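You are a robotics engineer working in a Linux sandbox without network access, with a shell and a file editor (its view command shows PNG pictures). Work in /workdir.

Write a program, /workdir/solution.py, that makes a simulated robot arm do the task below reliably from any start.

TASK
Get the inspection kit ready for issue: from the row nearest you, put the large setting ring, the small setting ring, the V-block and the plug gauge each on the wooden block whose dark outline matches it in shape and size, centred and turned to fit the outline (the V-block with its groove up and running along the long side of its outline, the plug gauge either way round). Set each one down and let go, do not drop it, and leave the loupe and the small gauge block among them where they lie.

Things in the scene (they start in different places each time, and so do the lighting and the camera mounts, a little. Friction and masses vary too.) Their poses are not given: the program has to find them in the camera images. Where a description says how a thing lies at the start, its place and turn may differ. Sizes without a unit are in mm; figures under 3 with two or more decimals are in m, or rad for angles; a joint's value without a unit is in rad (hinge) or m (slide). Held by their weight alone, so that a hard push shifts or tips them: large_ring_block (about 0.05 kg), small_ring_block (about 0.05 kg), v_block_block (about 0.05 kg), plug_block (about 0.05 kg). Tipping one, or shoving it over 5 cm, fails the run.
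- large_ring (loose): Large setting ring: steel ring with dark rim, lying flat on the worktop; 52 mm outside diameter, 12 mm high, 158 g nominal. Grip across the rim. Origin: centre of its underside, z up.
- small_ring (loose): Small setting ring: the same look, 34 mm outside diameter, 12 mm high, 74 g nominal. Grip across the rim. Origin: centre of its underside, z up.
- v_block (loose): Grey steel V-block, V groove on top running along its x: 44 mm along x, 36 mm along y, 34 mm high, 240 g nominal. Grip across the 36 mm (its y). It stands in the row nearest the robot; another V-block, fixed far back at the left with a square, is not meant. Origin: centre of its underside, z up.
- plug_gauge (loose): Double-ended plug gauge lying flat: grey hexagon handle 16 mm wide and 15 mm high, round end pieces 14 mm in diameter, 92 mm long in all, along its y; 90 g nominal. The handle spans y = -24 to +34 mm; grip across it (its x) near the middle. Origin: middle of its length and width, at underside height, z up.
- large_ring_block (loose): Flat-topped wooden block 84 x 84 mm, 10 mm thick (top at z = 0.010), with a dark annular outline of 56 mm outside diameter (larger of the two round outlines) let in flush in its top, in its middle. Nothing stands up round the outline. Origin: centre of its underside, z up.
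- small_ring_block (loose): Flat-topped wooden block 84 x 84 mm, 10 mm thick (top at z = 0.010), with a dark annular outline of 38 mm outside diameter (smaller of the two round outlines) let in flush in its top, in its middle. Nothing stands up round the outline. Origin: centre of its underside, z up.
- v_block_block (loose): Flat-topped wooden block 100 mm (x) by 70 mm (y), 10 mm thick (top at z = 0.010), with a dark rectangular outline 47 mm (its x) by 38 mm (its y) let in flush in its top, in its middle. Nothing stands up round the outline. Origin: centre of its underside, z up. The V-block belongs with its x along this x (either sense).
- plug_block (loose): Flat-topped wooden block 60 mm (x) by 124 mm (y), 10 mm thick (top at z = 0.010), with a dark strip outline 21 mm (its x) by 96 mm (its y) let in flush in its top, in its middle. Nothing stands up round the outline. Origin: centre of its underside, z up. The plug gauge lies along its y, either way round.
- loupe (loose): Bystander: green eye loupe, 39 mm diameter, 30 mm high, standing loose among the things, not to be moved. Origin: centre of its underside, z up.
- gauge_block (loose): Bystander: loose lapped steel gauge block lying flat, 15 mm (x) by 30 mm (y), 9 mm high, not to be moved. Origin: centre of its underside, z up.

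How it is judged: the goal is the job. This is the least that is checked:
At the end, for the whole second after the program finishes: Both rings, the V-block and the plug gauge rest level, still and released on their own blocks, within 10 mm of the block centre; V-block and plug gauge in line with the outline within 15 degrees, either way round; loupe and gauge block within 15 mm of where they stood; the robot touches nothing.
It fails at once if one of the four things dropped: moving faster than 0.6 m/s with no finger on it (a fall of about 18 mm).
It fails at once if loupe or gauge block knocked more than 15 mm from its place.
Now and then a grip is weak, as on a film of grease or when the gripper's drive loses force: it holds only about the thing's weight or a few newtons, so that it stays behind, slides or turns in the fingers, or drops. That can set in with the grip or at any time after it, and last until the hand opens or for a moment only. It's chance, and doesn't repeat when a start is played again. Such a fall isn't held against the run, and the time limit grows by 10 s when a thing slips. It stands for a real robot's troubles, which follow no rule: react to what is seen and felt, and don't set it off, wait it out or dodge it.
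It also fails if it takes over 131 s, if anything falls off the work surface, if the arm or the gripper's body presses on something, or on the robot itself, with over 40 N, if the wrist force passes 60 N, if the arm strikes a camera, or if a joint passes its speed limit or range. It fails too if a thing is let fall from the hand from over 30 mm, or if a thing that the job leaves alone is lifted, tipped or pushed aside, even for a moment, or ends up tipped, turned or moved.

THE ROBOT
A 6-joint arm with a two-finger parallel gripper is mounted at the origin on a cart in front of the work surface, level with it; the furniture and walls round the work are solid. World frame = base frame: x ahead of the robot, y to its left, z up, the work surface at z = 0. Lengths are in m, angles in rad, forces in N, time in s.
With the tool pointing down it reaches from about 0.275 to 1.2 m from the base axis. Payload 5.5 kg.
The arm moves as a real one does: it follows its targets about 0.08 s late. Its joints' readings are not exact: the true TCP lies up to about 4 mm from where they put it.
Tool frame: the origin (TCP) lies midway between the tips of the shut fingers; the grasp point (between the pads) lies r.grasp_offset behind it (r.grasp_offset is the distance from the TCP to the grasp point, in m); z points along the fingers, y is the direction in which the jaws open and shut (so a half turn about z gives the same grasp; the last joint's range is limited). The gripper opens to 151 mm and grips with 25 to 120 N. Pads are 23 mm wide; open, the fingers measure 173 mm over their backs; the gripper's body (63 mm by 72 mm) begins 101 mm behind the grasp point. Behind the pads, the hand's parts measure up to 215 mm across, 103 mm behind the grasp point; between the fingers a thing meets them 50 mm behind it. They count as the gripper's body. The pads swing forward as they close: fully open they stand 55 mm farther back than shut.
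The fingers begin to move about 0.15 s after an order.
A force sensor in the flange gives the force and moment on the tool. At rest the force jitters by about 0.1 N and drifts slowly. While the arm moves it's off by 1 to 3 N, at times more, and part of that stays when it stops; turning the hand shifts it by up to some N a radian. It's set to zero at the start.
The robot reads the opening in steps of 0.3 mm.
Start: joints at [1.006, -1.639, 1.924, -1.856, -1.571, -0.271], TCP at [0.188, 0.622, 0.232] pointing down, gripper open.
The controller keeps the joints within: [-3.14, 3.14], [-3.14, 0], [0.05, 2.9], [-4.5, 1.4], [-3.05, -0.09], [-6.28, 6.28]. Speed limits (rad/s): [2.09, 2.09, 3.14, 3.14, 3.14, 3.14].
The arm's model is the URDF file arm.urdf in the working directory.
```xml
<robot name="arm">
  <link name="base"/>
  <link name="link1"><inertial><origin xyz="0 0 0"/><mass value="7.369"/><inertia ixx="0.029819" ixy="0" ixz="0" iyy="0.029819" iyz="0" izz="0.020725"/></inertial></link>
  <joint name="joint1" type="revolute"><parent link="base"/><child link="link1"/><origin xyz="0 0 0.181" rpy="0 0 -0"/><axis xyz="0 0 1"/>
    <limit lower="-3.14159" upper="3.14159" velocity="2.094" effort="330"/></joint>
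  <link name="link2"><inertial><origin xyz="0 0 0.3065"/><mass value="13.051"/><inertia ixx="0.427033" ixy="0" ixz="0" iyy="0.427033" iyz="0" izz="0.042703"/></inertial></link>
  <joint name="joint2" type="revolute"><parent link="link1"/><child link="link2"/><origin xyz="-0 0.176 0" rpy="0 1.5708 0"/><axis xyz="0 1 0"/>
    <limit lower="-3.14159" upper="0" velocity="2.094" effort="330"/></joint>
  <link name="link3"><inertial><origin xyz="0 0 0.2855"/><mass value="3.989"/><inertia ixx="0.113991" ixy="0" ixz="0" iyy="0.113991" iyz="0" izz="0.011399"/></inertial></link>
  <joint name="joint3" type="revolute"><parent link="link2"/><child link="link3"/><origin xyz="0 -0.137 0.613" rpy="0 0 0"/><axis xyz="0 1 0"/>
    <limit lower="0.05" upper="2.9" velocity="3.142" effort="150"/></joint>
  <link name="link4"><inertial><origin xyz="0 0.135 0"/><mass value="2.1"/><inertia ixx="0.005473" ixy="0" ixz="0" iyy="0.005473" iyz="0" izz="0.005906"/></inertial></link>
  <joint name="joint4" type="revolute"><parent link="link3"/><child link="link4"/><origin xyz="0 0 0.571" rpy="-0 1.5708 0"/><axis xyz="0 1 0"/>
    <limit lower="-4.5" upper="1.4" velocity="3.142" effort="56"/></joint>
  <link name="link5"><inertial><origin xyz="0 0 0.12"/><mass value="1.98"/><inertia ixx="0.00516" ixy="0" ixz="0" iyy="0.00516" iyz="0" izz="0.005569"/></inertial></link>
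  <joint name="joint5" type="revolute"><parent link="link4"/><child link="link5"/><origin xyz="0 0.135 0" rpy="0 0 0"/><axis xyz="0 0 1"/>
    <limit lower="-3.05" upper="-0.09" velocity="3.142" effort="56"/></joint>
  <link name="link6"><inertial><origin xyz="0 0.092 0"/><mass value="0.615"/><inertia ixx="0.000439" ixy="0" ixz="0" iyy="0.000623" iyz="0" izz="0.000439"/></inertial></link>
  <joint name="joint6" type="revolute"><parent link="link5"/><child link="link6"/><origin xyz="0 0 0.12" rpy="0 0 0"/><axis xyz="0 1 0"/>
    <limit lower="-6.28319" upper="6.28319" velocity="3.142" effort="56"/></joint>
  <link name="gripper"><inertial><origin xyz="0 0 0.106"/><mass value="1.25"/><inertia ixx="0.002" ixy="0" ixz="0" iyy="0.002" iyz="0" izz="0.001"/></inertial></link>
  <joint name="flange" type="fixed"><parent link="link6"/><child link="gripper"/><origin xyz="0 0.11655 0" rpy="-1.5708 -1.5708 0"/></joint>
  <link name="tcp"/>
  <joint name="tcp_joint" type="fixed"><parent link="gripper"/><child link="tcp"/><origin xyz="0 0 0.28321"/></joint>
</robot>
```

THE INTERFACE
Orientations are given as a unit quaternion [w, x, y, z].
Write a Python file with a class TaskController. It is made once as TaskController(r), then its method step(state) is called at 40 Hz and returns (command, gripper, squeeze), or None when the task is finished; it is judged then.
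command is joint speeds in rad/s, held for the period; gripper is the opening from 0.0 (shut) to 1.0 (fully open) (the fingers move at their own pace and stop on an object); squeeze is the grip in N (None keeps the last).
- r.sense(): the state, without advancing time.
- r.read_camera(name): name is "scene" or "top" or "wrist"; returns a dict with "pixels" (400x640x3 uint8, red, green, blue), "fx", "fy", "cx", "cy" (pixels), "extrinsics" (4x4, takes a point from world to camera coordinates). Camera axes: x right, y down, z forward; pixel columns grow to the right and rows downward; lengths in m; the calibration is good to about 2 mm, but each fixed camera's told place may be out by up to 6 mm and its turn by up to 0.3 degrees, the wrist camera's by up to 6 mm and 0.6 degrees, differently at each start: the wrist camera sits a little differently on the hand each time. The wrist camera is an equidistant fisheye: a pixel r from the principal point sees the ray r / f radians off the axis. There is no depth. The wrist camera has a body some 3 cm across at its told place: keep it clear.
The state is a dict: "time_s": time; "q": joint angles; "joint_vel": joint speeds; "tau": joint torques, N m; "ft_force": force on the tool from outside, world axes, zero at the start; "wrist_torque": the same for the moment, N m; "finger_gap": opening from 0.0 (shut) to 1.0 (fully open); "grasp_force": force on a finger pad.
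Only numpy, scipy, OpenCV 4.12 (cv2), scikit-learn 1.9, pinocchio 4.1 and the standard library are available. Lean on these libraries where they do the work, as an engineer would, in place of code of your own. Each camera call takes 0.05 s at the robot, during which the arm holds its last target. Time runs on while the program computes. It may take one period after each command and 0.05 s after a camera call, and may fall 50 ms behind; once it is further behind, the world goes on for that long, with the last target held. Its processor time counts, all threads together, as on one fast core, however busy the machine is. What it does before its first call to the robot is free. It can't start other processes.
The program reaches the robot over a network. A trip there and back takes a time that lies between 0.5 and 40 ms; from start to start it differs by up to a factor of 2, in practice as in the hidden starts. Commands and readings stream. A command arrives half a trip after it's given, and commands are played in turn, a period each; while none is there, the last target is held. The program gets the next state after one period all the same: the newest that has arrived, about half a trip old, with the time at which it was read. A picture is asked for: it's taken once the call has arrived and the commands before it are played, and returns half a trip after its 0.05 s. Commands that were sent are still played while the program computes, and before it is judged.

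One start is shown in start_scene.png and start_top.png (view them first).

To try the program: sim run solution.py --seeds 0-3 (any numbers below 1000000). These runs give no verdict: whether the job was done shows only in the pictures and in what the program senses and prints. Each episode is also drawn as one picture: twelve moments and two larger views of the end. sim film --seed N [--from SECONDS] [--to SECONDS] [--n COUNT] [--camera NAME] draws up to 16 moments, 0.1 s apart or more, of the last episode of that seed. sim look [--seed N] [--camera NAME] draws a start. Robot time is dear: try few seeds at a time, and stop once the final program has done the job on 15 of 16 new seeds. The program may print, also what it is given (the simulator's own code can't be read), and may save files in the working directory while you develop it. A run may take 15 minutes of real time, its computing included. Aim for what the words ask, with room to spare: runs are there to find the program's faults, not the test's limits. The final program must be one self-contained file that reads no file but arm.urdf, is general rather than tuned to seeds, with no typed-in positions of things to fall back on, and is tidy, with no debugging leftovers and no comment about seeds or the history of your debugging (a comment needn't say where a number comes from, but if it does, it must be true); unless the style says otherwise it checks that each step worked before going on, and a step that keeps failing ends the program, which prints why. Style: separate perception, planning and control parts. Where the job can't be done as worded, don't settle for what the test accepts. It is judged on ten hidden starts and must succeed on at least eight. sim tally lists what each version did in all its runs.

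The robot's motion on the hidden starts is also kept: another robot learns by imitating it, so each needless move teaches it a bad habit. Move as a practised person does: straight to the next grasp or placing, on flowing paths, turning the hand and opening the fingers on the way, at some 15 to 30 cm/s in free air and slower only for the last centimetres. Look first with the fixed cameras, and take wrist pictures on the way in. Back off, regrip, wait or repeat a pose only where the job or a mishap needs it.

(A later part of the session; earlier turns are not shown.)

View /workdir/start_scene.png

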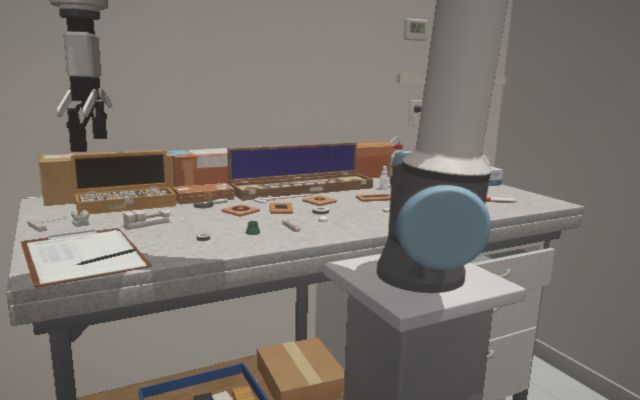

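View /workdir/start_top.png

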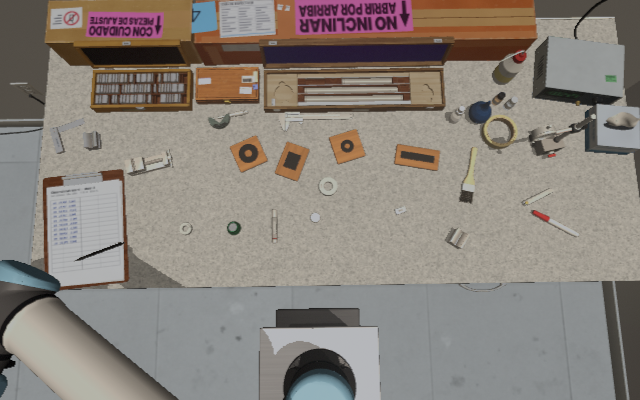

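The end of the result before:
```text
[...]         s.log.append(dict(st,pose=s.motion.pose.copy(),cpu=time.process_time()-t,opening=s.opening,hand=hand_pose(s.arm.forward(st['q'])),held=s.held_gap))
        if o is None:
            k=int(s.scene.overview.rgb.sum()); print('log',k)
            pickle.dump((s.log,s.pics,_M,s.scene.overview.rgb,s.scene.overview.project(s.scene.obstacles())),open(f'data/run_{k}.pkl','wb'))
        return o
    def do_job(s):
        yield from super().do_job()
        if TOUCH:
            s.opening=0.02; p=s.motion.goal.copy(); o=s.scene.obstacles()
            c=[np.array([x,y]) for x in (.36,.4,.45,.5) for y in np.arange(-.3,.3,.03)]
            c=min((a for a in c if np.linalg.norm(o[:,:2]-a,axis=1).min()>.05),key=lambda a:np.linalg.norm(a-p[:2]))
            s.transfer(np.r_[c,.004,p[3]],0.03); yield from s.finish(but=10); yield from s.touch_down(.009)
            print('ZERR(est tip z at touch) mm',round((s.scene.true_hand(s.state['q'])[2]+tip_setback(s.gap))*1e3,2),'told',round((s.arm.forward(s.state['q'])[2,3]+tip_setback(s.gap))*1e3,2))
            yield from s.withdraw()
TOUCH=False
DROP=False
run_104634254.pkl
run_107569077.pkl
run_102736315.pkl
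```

```bash
cd /workdir && python3 -c "
import pickle,numpy as np
log=pickle.load(open('data/run_104634254.pkl','rb'))[0]
for s in log:
    if 3.1<s['time_s']<5.6: print('%.2f gap %.1f cmd %.1f F %.1f z %.1f xy %s ft %s'%(s['time_s'],s['finger_gap']*151,s['opening']*1e3,s['grasp_force'],s['hand'][2]*1e3,np.round(s['hand'][:2],3),np.round(s['ft_force'],1)))
"; grep -n "def tip_setback" -A12 solution.py
```

```text
3.12 gap 65.9 cmd 50.7 F 0.0 z -0.5 xy [0.531 0.368] ft [-0.1  0.1 -0.5]
3.14 gap 62.2 cmd 49.5 F 0.0 z -0.5 xy [0.531 0.368] ft [-0.3  0.1 -0.3]
3.17 gap 58.5 cmd 48.2 F 0.0 z -0.5 xy [0.531 0.368] ft [-0.4  0.2  0.3]
3.19 gap 56.4 cmd 47.0 F 0.0 z -0.5 xy [0.531 0.368] ft [-0.5 -0.2  0.2]
3.22 gap 54.8 cmd 43.2 F 0.0 z -0.4 xy [0.531 0.368] ft [-0.7  0.1  0.2]
3.24 gap 53.6 cmd 39.5 F 0.0 z -0.4 xy [0.531 0.368] ft [-0.4  0.3  0.7]
3.27 gap 52.4 cmd 39.5 F 0.0 z -0.4 xy [0.531 0.368] ft [-0.7  0.   0.5]
3.29 gap 51.2 cmd 39.5 F 8.3 z -0.4 xy [0.531 0.368] ft [-2.5 -1.1  8.1]
3.32 gap 50.3 cmd 39.5 F 22.0 z -0.2 xy [0.532 0.368] ft [-1.5 -0.2  7.3]
3.34 gap 49.9 cmd 39.5 F 25.2 z -0.0 xy [0.532 0.368] ft [-1.2 -0.6  4.8]
3.37 gap 49.9 cmd 39.5 F 25.2 z -0.1 xy [0.532 0.368] ft [-0.7  0.2  5.5]
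3.39 gap 49.9 cmd 39.5 F 25.2 z -0.1 xy [0.532 0.368] ft [-0.9  0.   5.1]
3.42 gap 49.9 cmd 39.5 F 25.2 z -0.0 xy [0.532 0.368] ft [-0.4 -0.   4.9]
3.44 gap 49.9 cmd 39.5 F 25.5 z -0.0 xy [0.532 0.368] ft [1.1 0.4 2.9]
3.47 gap 49.9 cmd 39.5 F 26.1 z 0.1 xy [0.532 0.368] ft [ 0.8 -0.5 -1.3]
3.49 gap 49.9 cmd 39.5 F 26.2 z 0.3 xy [0.531 0.368] ft [ 0.4 -0.5 -2.5]
3.52 gap 49.9 cmd 39.5 F 26.2 z 0.9 xy [0.531 0.368] ft [ 0.4 -0.2 -3. ]
3.54 gap 49.9 cmd 39.5 F 26.2 z 2.0 xy [0.531 0.368] ft [ 0.1  0.2 -2.3]
3.57 gap 49.9 cmd 39.5 F 26.2 z 3.7 xy [0.531 0.367] ft [-0.2  0.4 -4. ]
3.59 gap 49.9 cmd 39.5 F 26.2 z 6.0 xy [0.531 0.367] ft [-1.8  0.6 -3.4]
3.62 gap 49.9 cmd 39.5 F 26.2 z 8.9 xy [0.532 0.366] ft [-1.5  0.9 -2.6]
3.64 gap 49.9 cmd 39.5 F 26.2 z 12.2 xy [0.532 0.364] ft [-1.2  1.6 -2.1]
3.67 gap 49.9 cmd 39.5 F 26.2 z 15.7 xy [0.533 0.362] ft [-1.   1.7 -0.6]
3.69 gap 49.9 cmd 39.5 F 26.2 z 19.0 xy [0.535 0.36 ] ft [-1.   1.9 -0.6]
3.72 gap 50.9 cmd 39.5 F 12.9 z 21.9 xy [0.536 0.357] ft [-1.5  1.9  1. ]
3.74 gap 50.9 cmd 39.5 F 12.3 z 24.3 xy [0.538 0.353] ft [-1.7  2.8  1.8]
3.77 gap 50.9 cmd 39.5 F 9.9 z 26.1 xy [0.54  0.349] ft [-1.1  3.3  1.6]
3.79 gap 50.6 cmd 39.5 F 0.8 z 27.3 xy [0.543 0.344] ft [-0.3  2.5  2.5]
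3.82 gap 45.0 cmd 39.5 F 0.0 z 28.1 xy [0.545 0.339] ft [-1.2  1.4  1.9]
3.84 gap 40.8 cmd 39.5 F 0.0 z 28.5 xy [0.548 0.334] ft [0.3 0.6 0.5]
3.87 gap 39.8 cmd 39.5 F 0.0 z 28.9 xy [0.55  0.328] ft [ 0.4  1.1 -1. ]
3.89 gap 39.5 cmd 39.5 F 0.0 z 29.8 xy [0.552 0.322] ft [-0.7  0.1 -1.3]
3.92 gap 39.5 cmd 39.5 F 0.0 z 31.3 xy [0.554 0.317] ft [ 1.3 -2.2 -0.3]
3.94 gap 39.5 cmd 39.5 F 0.0 z 33.5 xy [0.556 0.313] ft [ 0.2 -2.2 -0.9]
3.97 gap 39.5 cmd 39.5 F 0.0 z 35.9 xy [0.558 0.309] ft [-0.9 -1.9  0.7]
3.99 gap 39.5 cmd 39.5 F 0.0 z 38.0 xy [0.559 0.307] ft [ 1.2 -1.3  1.7]
4.02 gap 39.5 cmd 39.5 F 0.0 z 39.4 xy [0.56  0.306] ft [ 0.5 -0.8  1.4]
4.04 gap 39.5 cmd 39.5 F 0.0 z 40.2 xy [0.561 0.305] ft [-0.7  0.2  0.3]
4.07 gap 39.5 cmd 39.5 F 0.0 z 40.5 xy [0.561 0.305] ft [-0.4  0.  -0.2]
4.09 gap 39.5 cmd 39.5 F 0.0 z 40.7 xy [0.561 0.304] ft [-0.9  0.3 -0.4]
4.12 gap 39.5 cmd 39.5 F 0.0 z 40.7 xy [0.561 0.304] ft [-0.4  0.5 -0.2]
4.14 gap 39.5 cmd 39.5 F 0.0 z 40.7 xy [0.561 0.304] ft [-0.3  0.4 -0.9]
4.17 gap 39.5 cmd 39.5 F 0.0 z 40.8 xy [0.561 0.304] ft [-0.2  0.1 -0.4]
4.19 gap 39.5 cmd 39.5 F 0.0 z 41.1 xy [0.56  0.304] ft [ 0.2  0.4 -1.4]
4.22 gap 39.5 cmd 72.0 F 0.0 z 41.7 xy [0.56  0.304] ft [ 0.7 -0.1 -1.5]
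4.24 gap 39.5 cmd 72.0 F 0.0 z 42.8 xy [0.559 0.305] ft [ 0.4 -0.7 -2.1]
4.27 gap 39.5 cmd 72.0 F 0.0 z 44.4 xy [0.558 0.305] ft [ 0.5 -0.4 -2.3]
4.29 gap 39.5 cmd 72.0 F 0.0 z 46.7 xy [0.557 0.306] ft [ 1.2  0.1 -2.7]
4.32 gap 39.5 cmd 72.0 F 0.0 z 49.5 xy [0.556 0.306] ft [ 0.5 -0.4 -2. ]
4.34 gap 39.5 cmd 72.0 F 0.0 z 52.9 xy [0.554 0.307] ft [ 0.7  0.4 -2. ]
4.37 gap 39.5 cmd 72.0 F 0.0 z 56.7 xy [0.552 0.308] ft [-0.2 -0.6 -1.9]
4.39 gap 42.0 cmd 72.0 F 0.0 z 60.9 xy [0.55  0.309] ft [0.3 0.1 0.3]
4.42 gap 46.0 cmd 72.0 F 0.0 z 65.2 xy [0.548 0.31 ] ft [ 0.4  0.  -0.4]
4.44 gap 49.9 cmd 72.0 F 0.0 z 69.6 xy [0.546 0.311] ft [-1.2  0.8 -0.8]
4.47 gap 53.9 cmd 72.0 F 0.0 z 73.7 xy [0.544 0.312] ft [-0.3  0.4  0.5]
4.49 gap 57.9 cmd 72.0 F 0.0 z 77.6 xy [0.542 0.313] ft [-1.4  0.8 -0.4]
4.52 gap 61.9 cmd 72.0 F 0.0 z 81.1 xy [0.541 0.314] ft [-2.2  1.4  1.2]
4.54 gap 65.9 cmd 72.0 F 0.0 z 84.0 xy [0.54  0.315] ft [-1.6  0.8  2. ]
4.57 gap 69.9 cmd 72.0 F 0.0 z 86.3 xy [0.539 0.315] ft [-1.7  0.6  1.8]
4.59 gap 71.7 cmd 72.0 F 0.0 z 87.9 xy [0.539 0.315] ft [-0.6  1.   1.5]
4.62 gap 72.0 cmd 72.0 F 0.0 z 89.0 xy [0.539 0.315] ft [ 0.3 -0.   1.4]
4.64 gap 72.0 cmd 72.0 F 0.0 z 89.7 xy [0.538 0.315] ft [-0.   0.3  0.9]
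4.67 gap 72.0 cmd 72.0 F 0.0 z 90.0 xy [0.538 0.316] ft [0.5 0.2 0.6]
4.69 gap 72.0 cmd 72.0 F 0.0 z 90.1 xy [0.538 0.315] ft [ 0.2 -0.   0.1]
4.72 gap 72.0 cmd 72.0 F 0.0 z 90.2 xy [0.538 0.315] ft [-0.1  0.4 -0.1]
4.74 gap 72.0 cmd 72.0 F 0.0 z 90.1 xy [0.538 0.315] ft [0.2 0.2 0.1]
4.77 gap 72.0 cmd 72.0 F 0.0 z 90.1 xy [0.538 0.315] ft [-0.  -0.   0.2]
4.79 gap 72.0 cmd 72.0 F 0.0 z 90.0 xy [0.538 0.315] ft [0.3 0.1 0.1]
4.87 gap 72.0 cmd 72.0 F 0.0 z 90.0 xy [0.538 0.315] ft [-0.1 -0.1 -0.2]
4.89 gap 72.0 cmd 72.0 F 0.0 z 89.9 xy [0.538 0.315] ft [ 0.2  0.  -0.1]
4.92 gap 72.0 cmd 72.0 F 0.0 z 89.9 xy [0.538 0.315] ft [-0.1  0.  -0. ]
4.94 gap 72.0 cmd 72.0 F 0.0 z 89.9 xy [0.538 0.315] ft [-0.1 -0.   0.1]
4.97 gap 72.0 cmd 72.0 F 0.0 z 89.8 xy [0.538 0.316] ft [-0.2 -0.2  0.2]
4.99 gap 72.0 cmd 72.0 F 0.0 z 89.5 xy [0.538 0.316] ft [-0.3 -0.3  0.3]
5.02 gap 72.0 cmd 72.0 F 0.0 z 89.1 xy [0.538 0.317] ft [-0.9 -1.1  0.6]
5.04 gap 72.0 cmd 72.0 F 0.0 z 88.5 xy [0.539 0.317] ft [-0.5 -1.5  0.3]
5.07 gap 72.0 cmd 72.0 F 0.0 z 87.6 xy [0.539 0.319] ft [ 0.2 -0.4  0.9]
5.09 gap 72.0 cmd 72.0 F 0.0 z 86.3 xy [0.54 0.32] ft [ 0.1 -1.2  1.7]
5.12 gap 72.0 cmd 72.0 F 0.0 z 84.6 xy [0.541 0.322] ft [-0.4 -0.9  1.9]
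5.14 gap 72.0 cmd 72.0 F 0.0 z 82.5 xy [0.542 0.324] ft [-0.3 -0.4  1.6]
5.17 gap 72.0 cmd 72.0 F 0.0 z 79.7 xy [0.543 0.325] ft [-0.3 -0.   2.1]
5.24 gap 72.0 cmd 72.0 F 0.0 z 70.7 xy [0.544 0.33 ] ft [-0.7 -0.1 -2.3]
5.27 gap 72.0 cmd 72.0 F 0.0 z 68.5 xy [0.544 0.33 ] ft [-0.9 -0.4  2.9]
5.29 gap 72.0 cmd 72.0 F 0.0 z 65.6 xy [0.545 0.332] ft [0.4 0.6 3.5]
5.32 gap 72.0 cmd 72.0 F 0.0 z 61.8 xy [0.546 0.333] ft [1.  0.7 3.7]
5.34 gap 72.0 cmd 72.0 F 0.0 z 57.1 xy [0.546 0.333] ft [0.5 1.1 2.1]
5.37 gap 72.0 cmd 72.0 F 0.0 z 51.9 xy [0.546 0.334] ft [0.6 0.9 0.6]
5.39 gap 72.0 cmd 72.0 F 0.0 z 46.6 xy [0.546 0.335] ft [ 0.9 -0.2 -0.3]
5.42 gap 72.0 cmd 72.0 F 0.0 z 41.3 xy [0.546 0.335] ft [ 1.   0.1 -0.7]
5.44 gap 72.0 cmd 72.0 F 0.0 z 36.3 xy [0.546 0.335] ft [-0.3  0.1 -1.9]
5.47 gap 72.0 cmd 72.0 F 0.0 z 31.6 xy [0.546 0.335] ft [-0.9 -0.6 -2. ]
5.49 gap 72.0 cmd 72.0 F 0.0 z 27.3 xy [0.546 0.335] ft [ 0.8  0.1 -2.6]
5.52 gap 72.0 cmd 72.0 F 0.0 z 23.5 xy [0.546 0.335] ft [ 0.1 -0.6 -2.7]
5.54 gap 72.0 cmd 72.0 F 0.0 z 20.2 xy [0.546 0.335] ft [ 0.6 -0.3 -2.5]
5.57 gap 72.0 cmd 72.0 F 0.0 z 17.4 xy [0.546 0.335] ft [ 0.6 -0.4 -1.6]
5.59 gap 72.0 cmd 72.0 F 0.0 z 15.0 xy [0.546 0.335] ft [-0.3 -0.5 -1. ]
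109:def tip_setback(gap):
110-    """How far behind the TCP the fingertips stand at this opening."""
111-    return FINGER_LINK - np.sqrt(FINGER_LINK ** 2 - (gap / 2) ** 2)
112-
113-
114-def box_corners(xs, ys, zs):
115-    return np.array(list(itertools.product(xs, ys, zs)))
116-
117-
118-def distance_to(shape, pose, places):
119-    """How far places (x, y) lie outside a thing's footprint; negative inside."""
120-    if shape.form == "ring":
121-        return np.linalg.norm(places - pose[:2], axis=-1) - shape.radius
```

```bash
cd /workdir && python3 -c "
import pickle,numpy as np
log=pickle.load(open('data/run_104634254.pkl','rb'))[0]
for i in range(1,len(log)):
    a,b=log[i-1],log[i]
    if a['held'] is None and b['held'] is not None: i0=i
    if a['held'] is not None and b['held'] is None:
        F=[s['grasp_force'] for s in log[i0:i]]
        print('hold %.1f-%.1f z0 %.1f Fmin %.1f Fmax %.1f'%(log[i0]['time_s'],b['time_s'],log[i0]['hand'][2]*1e3,min(F),max(F)))
        for s in log[i-6:i+14:2]: print('   %.2f gap %.1f F %.1f z %.1f fz %.1f'%(s['time_s'],s['finger_gap']*151,s['grasp_force'],s['hand'][2]*1e3,s['ft_force'][2]))
"; sim film --seed 101 --from 3.5 --to 5.0 --n 16 --camera wrist
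```

```text
hold 3.4-3.8 z0 -0.1 Fmin 0.8 Fmax 26.2
   3.67 gap 49.9 F 26.2 z 15.7 fz -0.6
   3.72 gap 50.9 F 12.9 z 21.9 fz 1.0
   3.77 gap 50.9 F 9.9 z 26.1 fz 1.6
   3.82 gap 45.0 F 0.0 z 28.1 fz 1.9
   3.87 gap 39.8 F 0.0 z 28.9 fz -1.0
   3.92 gap 39.5 F 0.0 z 31.3 fz -0.3
   3.97 gap 39.5 F 0.0 z 35.9 fz 0.7
   4.02 gap 39.5 F 0.0 z 39.4 fz 1.4
   4.07 gap 39.5 F 0.0 z 40.5 fz -0.2
   4.12 gap 39.5 F 0.0 z 40.7 fz -0.2
hold 6.2-8.1 z0 -0.1 Fmin 23.5 Fmax 25.8
   7.97 gap 50.3 F 23.8 z 10.4 fz -1.0
   8.03 gap 50.3 F 23.8 z 10.1 fz -0.8
   8.07 gap 50.3 F 23.5 z 9.9 fz 3.2
   8.12 gap 50.3 F 23.7 z 9.7 fz 3.9
   8.18 gap 50.3 F 23.8 z 9.5 fz 2.0
   8.22 gap 50.3 F 23.5 z 9.5 fz -0.6
   8.28 gap 50.3 F 23.5 z 9.6 fz -0.8
   8.32 gap 56.7 F 0.0 z 9.6 fz 0.8
   8.43 gap 66.2 F 0.0 z 9.7 fz 0.4
   8.47 gap 66.2 F 0.0 z 9.7 fz 0.3
hold 10.6-12.4 z0 2.1 Fmin 24.6 Fmax 25.3
   12.28 gap 32.2 F 25.3 z 13.5 fz -0.6
   12.33 gap 32.2 F 25.3 z 13.2 fz -0.5
   12.38 gap 32.2 F 25.3 z 12.9 fz -0.6
   12.43 gap 32.2 F 25.7 z 12.6 fz 3.5
   12.48 gap 32.2 F 25.7 z 12.6 fz 4.1
   12.53 gap 32.2 F 25.4 z 12.7 fz 0.6
   12.58 gap 32.2 F 25.4 z 12.7 fz 0.7
   12.63 gap 38.3 F 0.0 z 12.6 fz 0.1
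   12.73 gap 48.1 F 0.0 z 12.6 fz 0.5
   12.78 gap 48.1 F 0.0 z 12.7 fz 0.0
hold 15.0-17.6 z0 2.9 Fmin 24.6 Fmax 25.0
   17.49 gap 14.1 F 24.9 z 14.6 fz -0.5
   17.54 gap 14.1 F 24.9 z 14.3 fz -0.7
   17.59 gap 14.1 F 24.9 z 14.0 fz -0.9
   17.64 gap 14.1 F 25.5 z 13.7 fz 4.2
   17.69 gap 14.1 F 25.4 z 13.7 fz 3.9
   17.74 gap 14.1 F 25.1 z 13.7 fz 0.9
   17.79 gap 14.1 F 25.1 z 13.7 fz 1.0
   17.84 gap 20.5 F 0.0 z 13.7 fz 0.7
   17.94 gap 30.0 F 0.0 z 13.7 fz 0.6
   17.99 gap 30.0 F 0.0 z 13.7 fz 0.4
hold 20.3-22.3 z0 11.7 Fmin 25.1 Fmax 25.5
   22.18 gap 34.9 F 25.5 z 23.1 fz -2.3
   22.23 gap 34.9 F 25.5 z 22.8 fz -2.3
   22.27 gap 34.9 F 25.5 z 22.5 fz -2.1
   22.32 gap 34.9 F 26.2 z 22.2 fz 3.1
   22.38 gap 34.9 F 26.0 z 22.2 fz 2.5
   22.43 gap 34.9 F 25.7 z 22.2 fz 0.2
   22.48 gap 34.9 F 25.7 z 22.2 fz 0.2
   22.52 gap 41.4 F 0.0 z 22.2 fz 0.9
   22.62 gap 50.9 F 0.0 z 22.2 fz 0.4
   22.68 gap 50.9 F 0.0 z 22.2 fz 0.7
picture: /workdir/pics/part_2_101.png
```

```bash
cd /workdir && sim film --seed 111 --from 3.5 --to 5.0 --n 16 --camera wrist; md5sum solution.py; grep -n -i -E "seed|debug|todo|pickle|open\(" solution.py; ls -t pics | head -2
```

View /workdir/pics/part_2_101.png

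```text
picture: /workdir/pics/part_3_111.png
3d2ec3bf3f4f7f997f08b74ca09a5b04  solution.py
part_3_111.png
part_2_101.png
```

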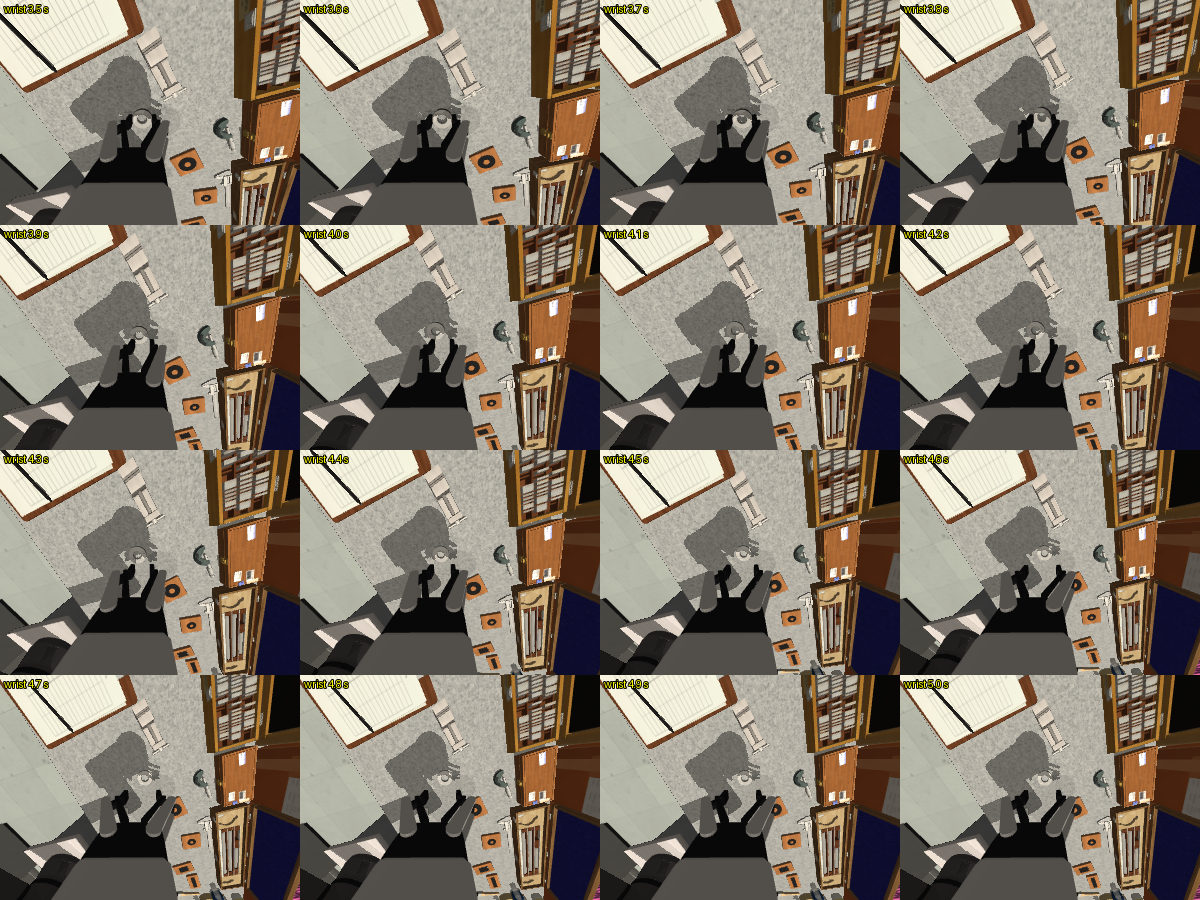

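View /workdir/pics/part_3_111.png

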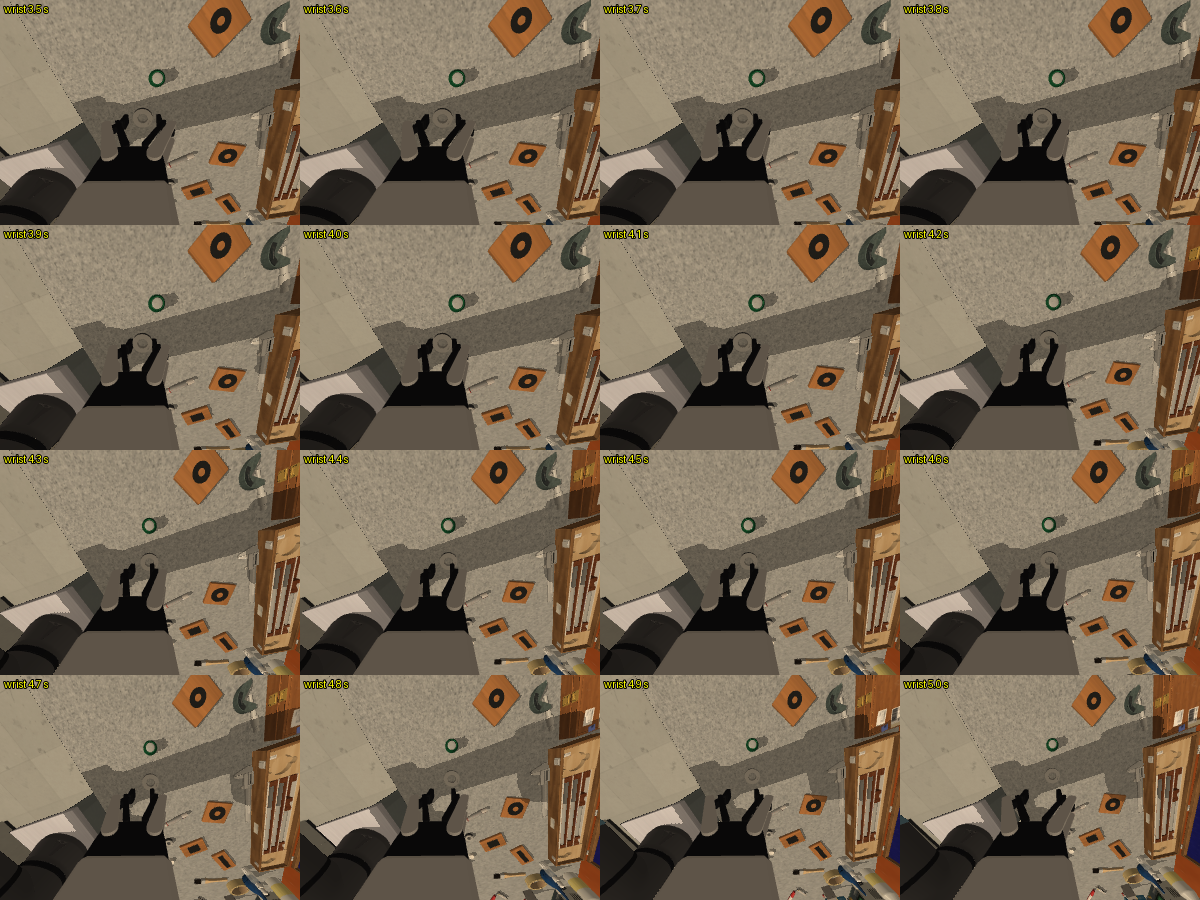

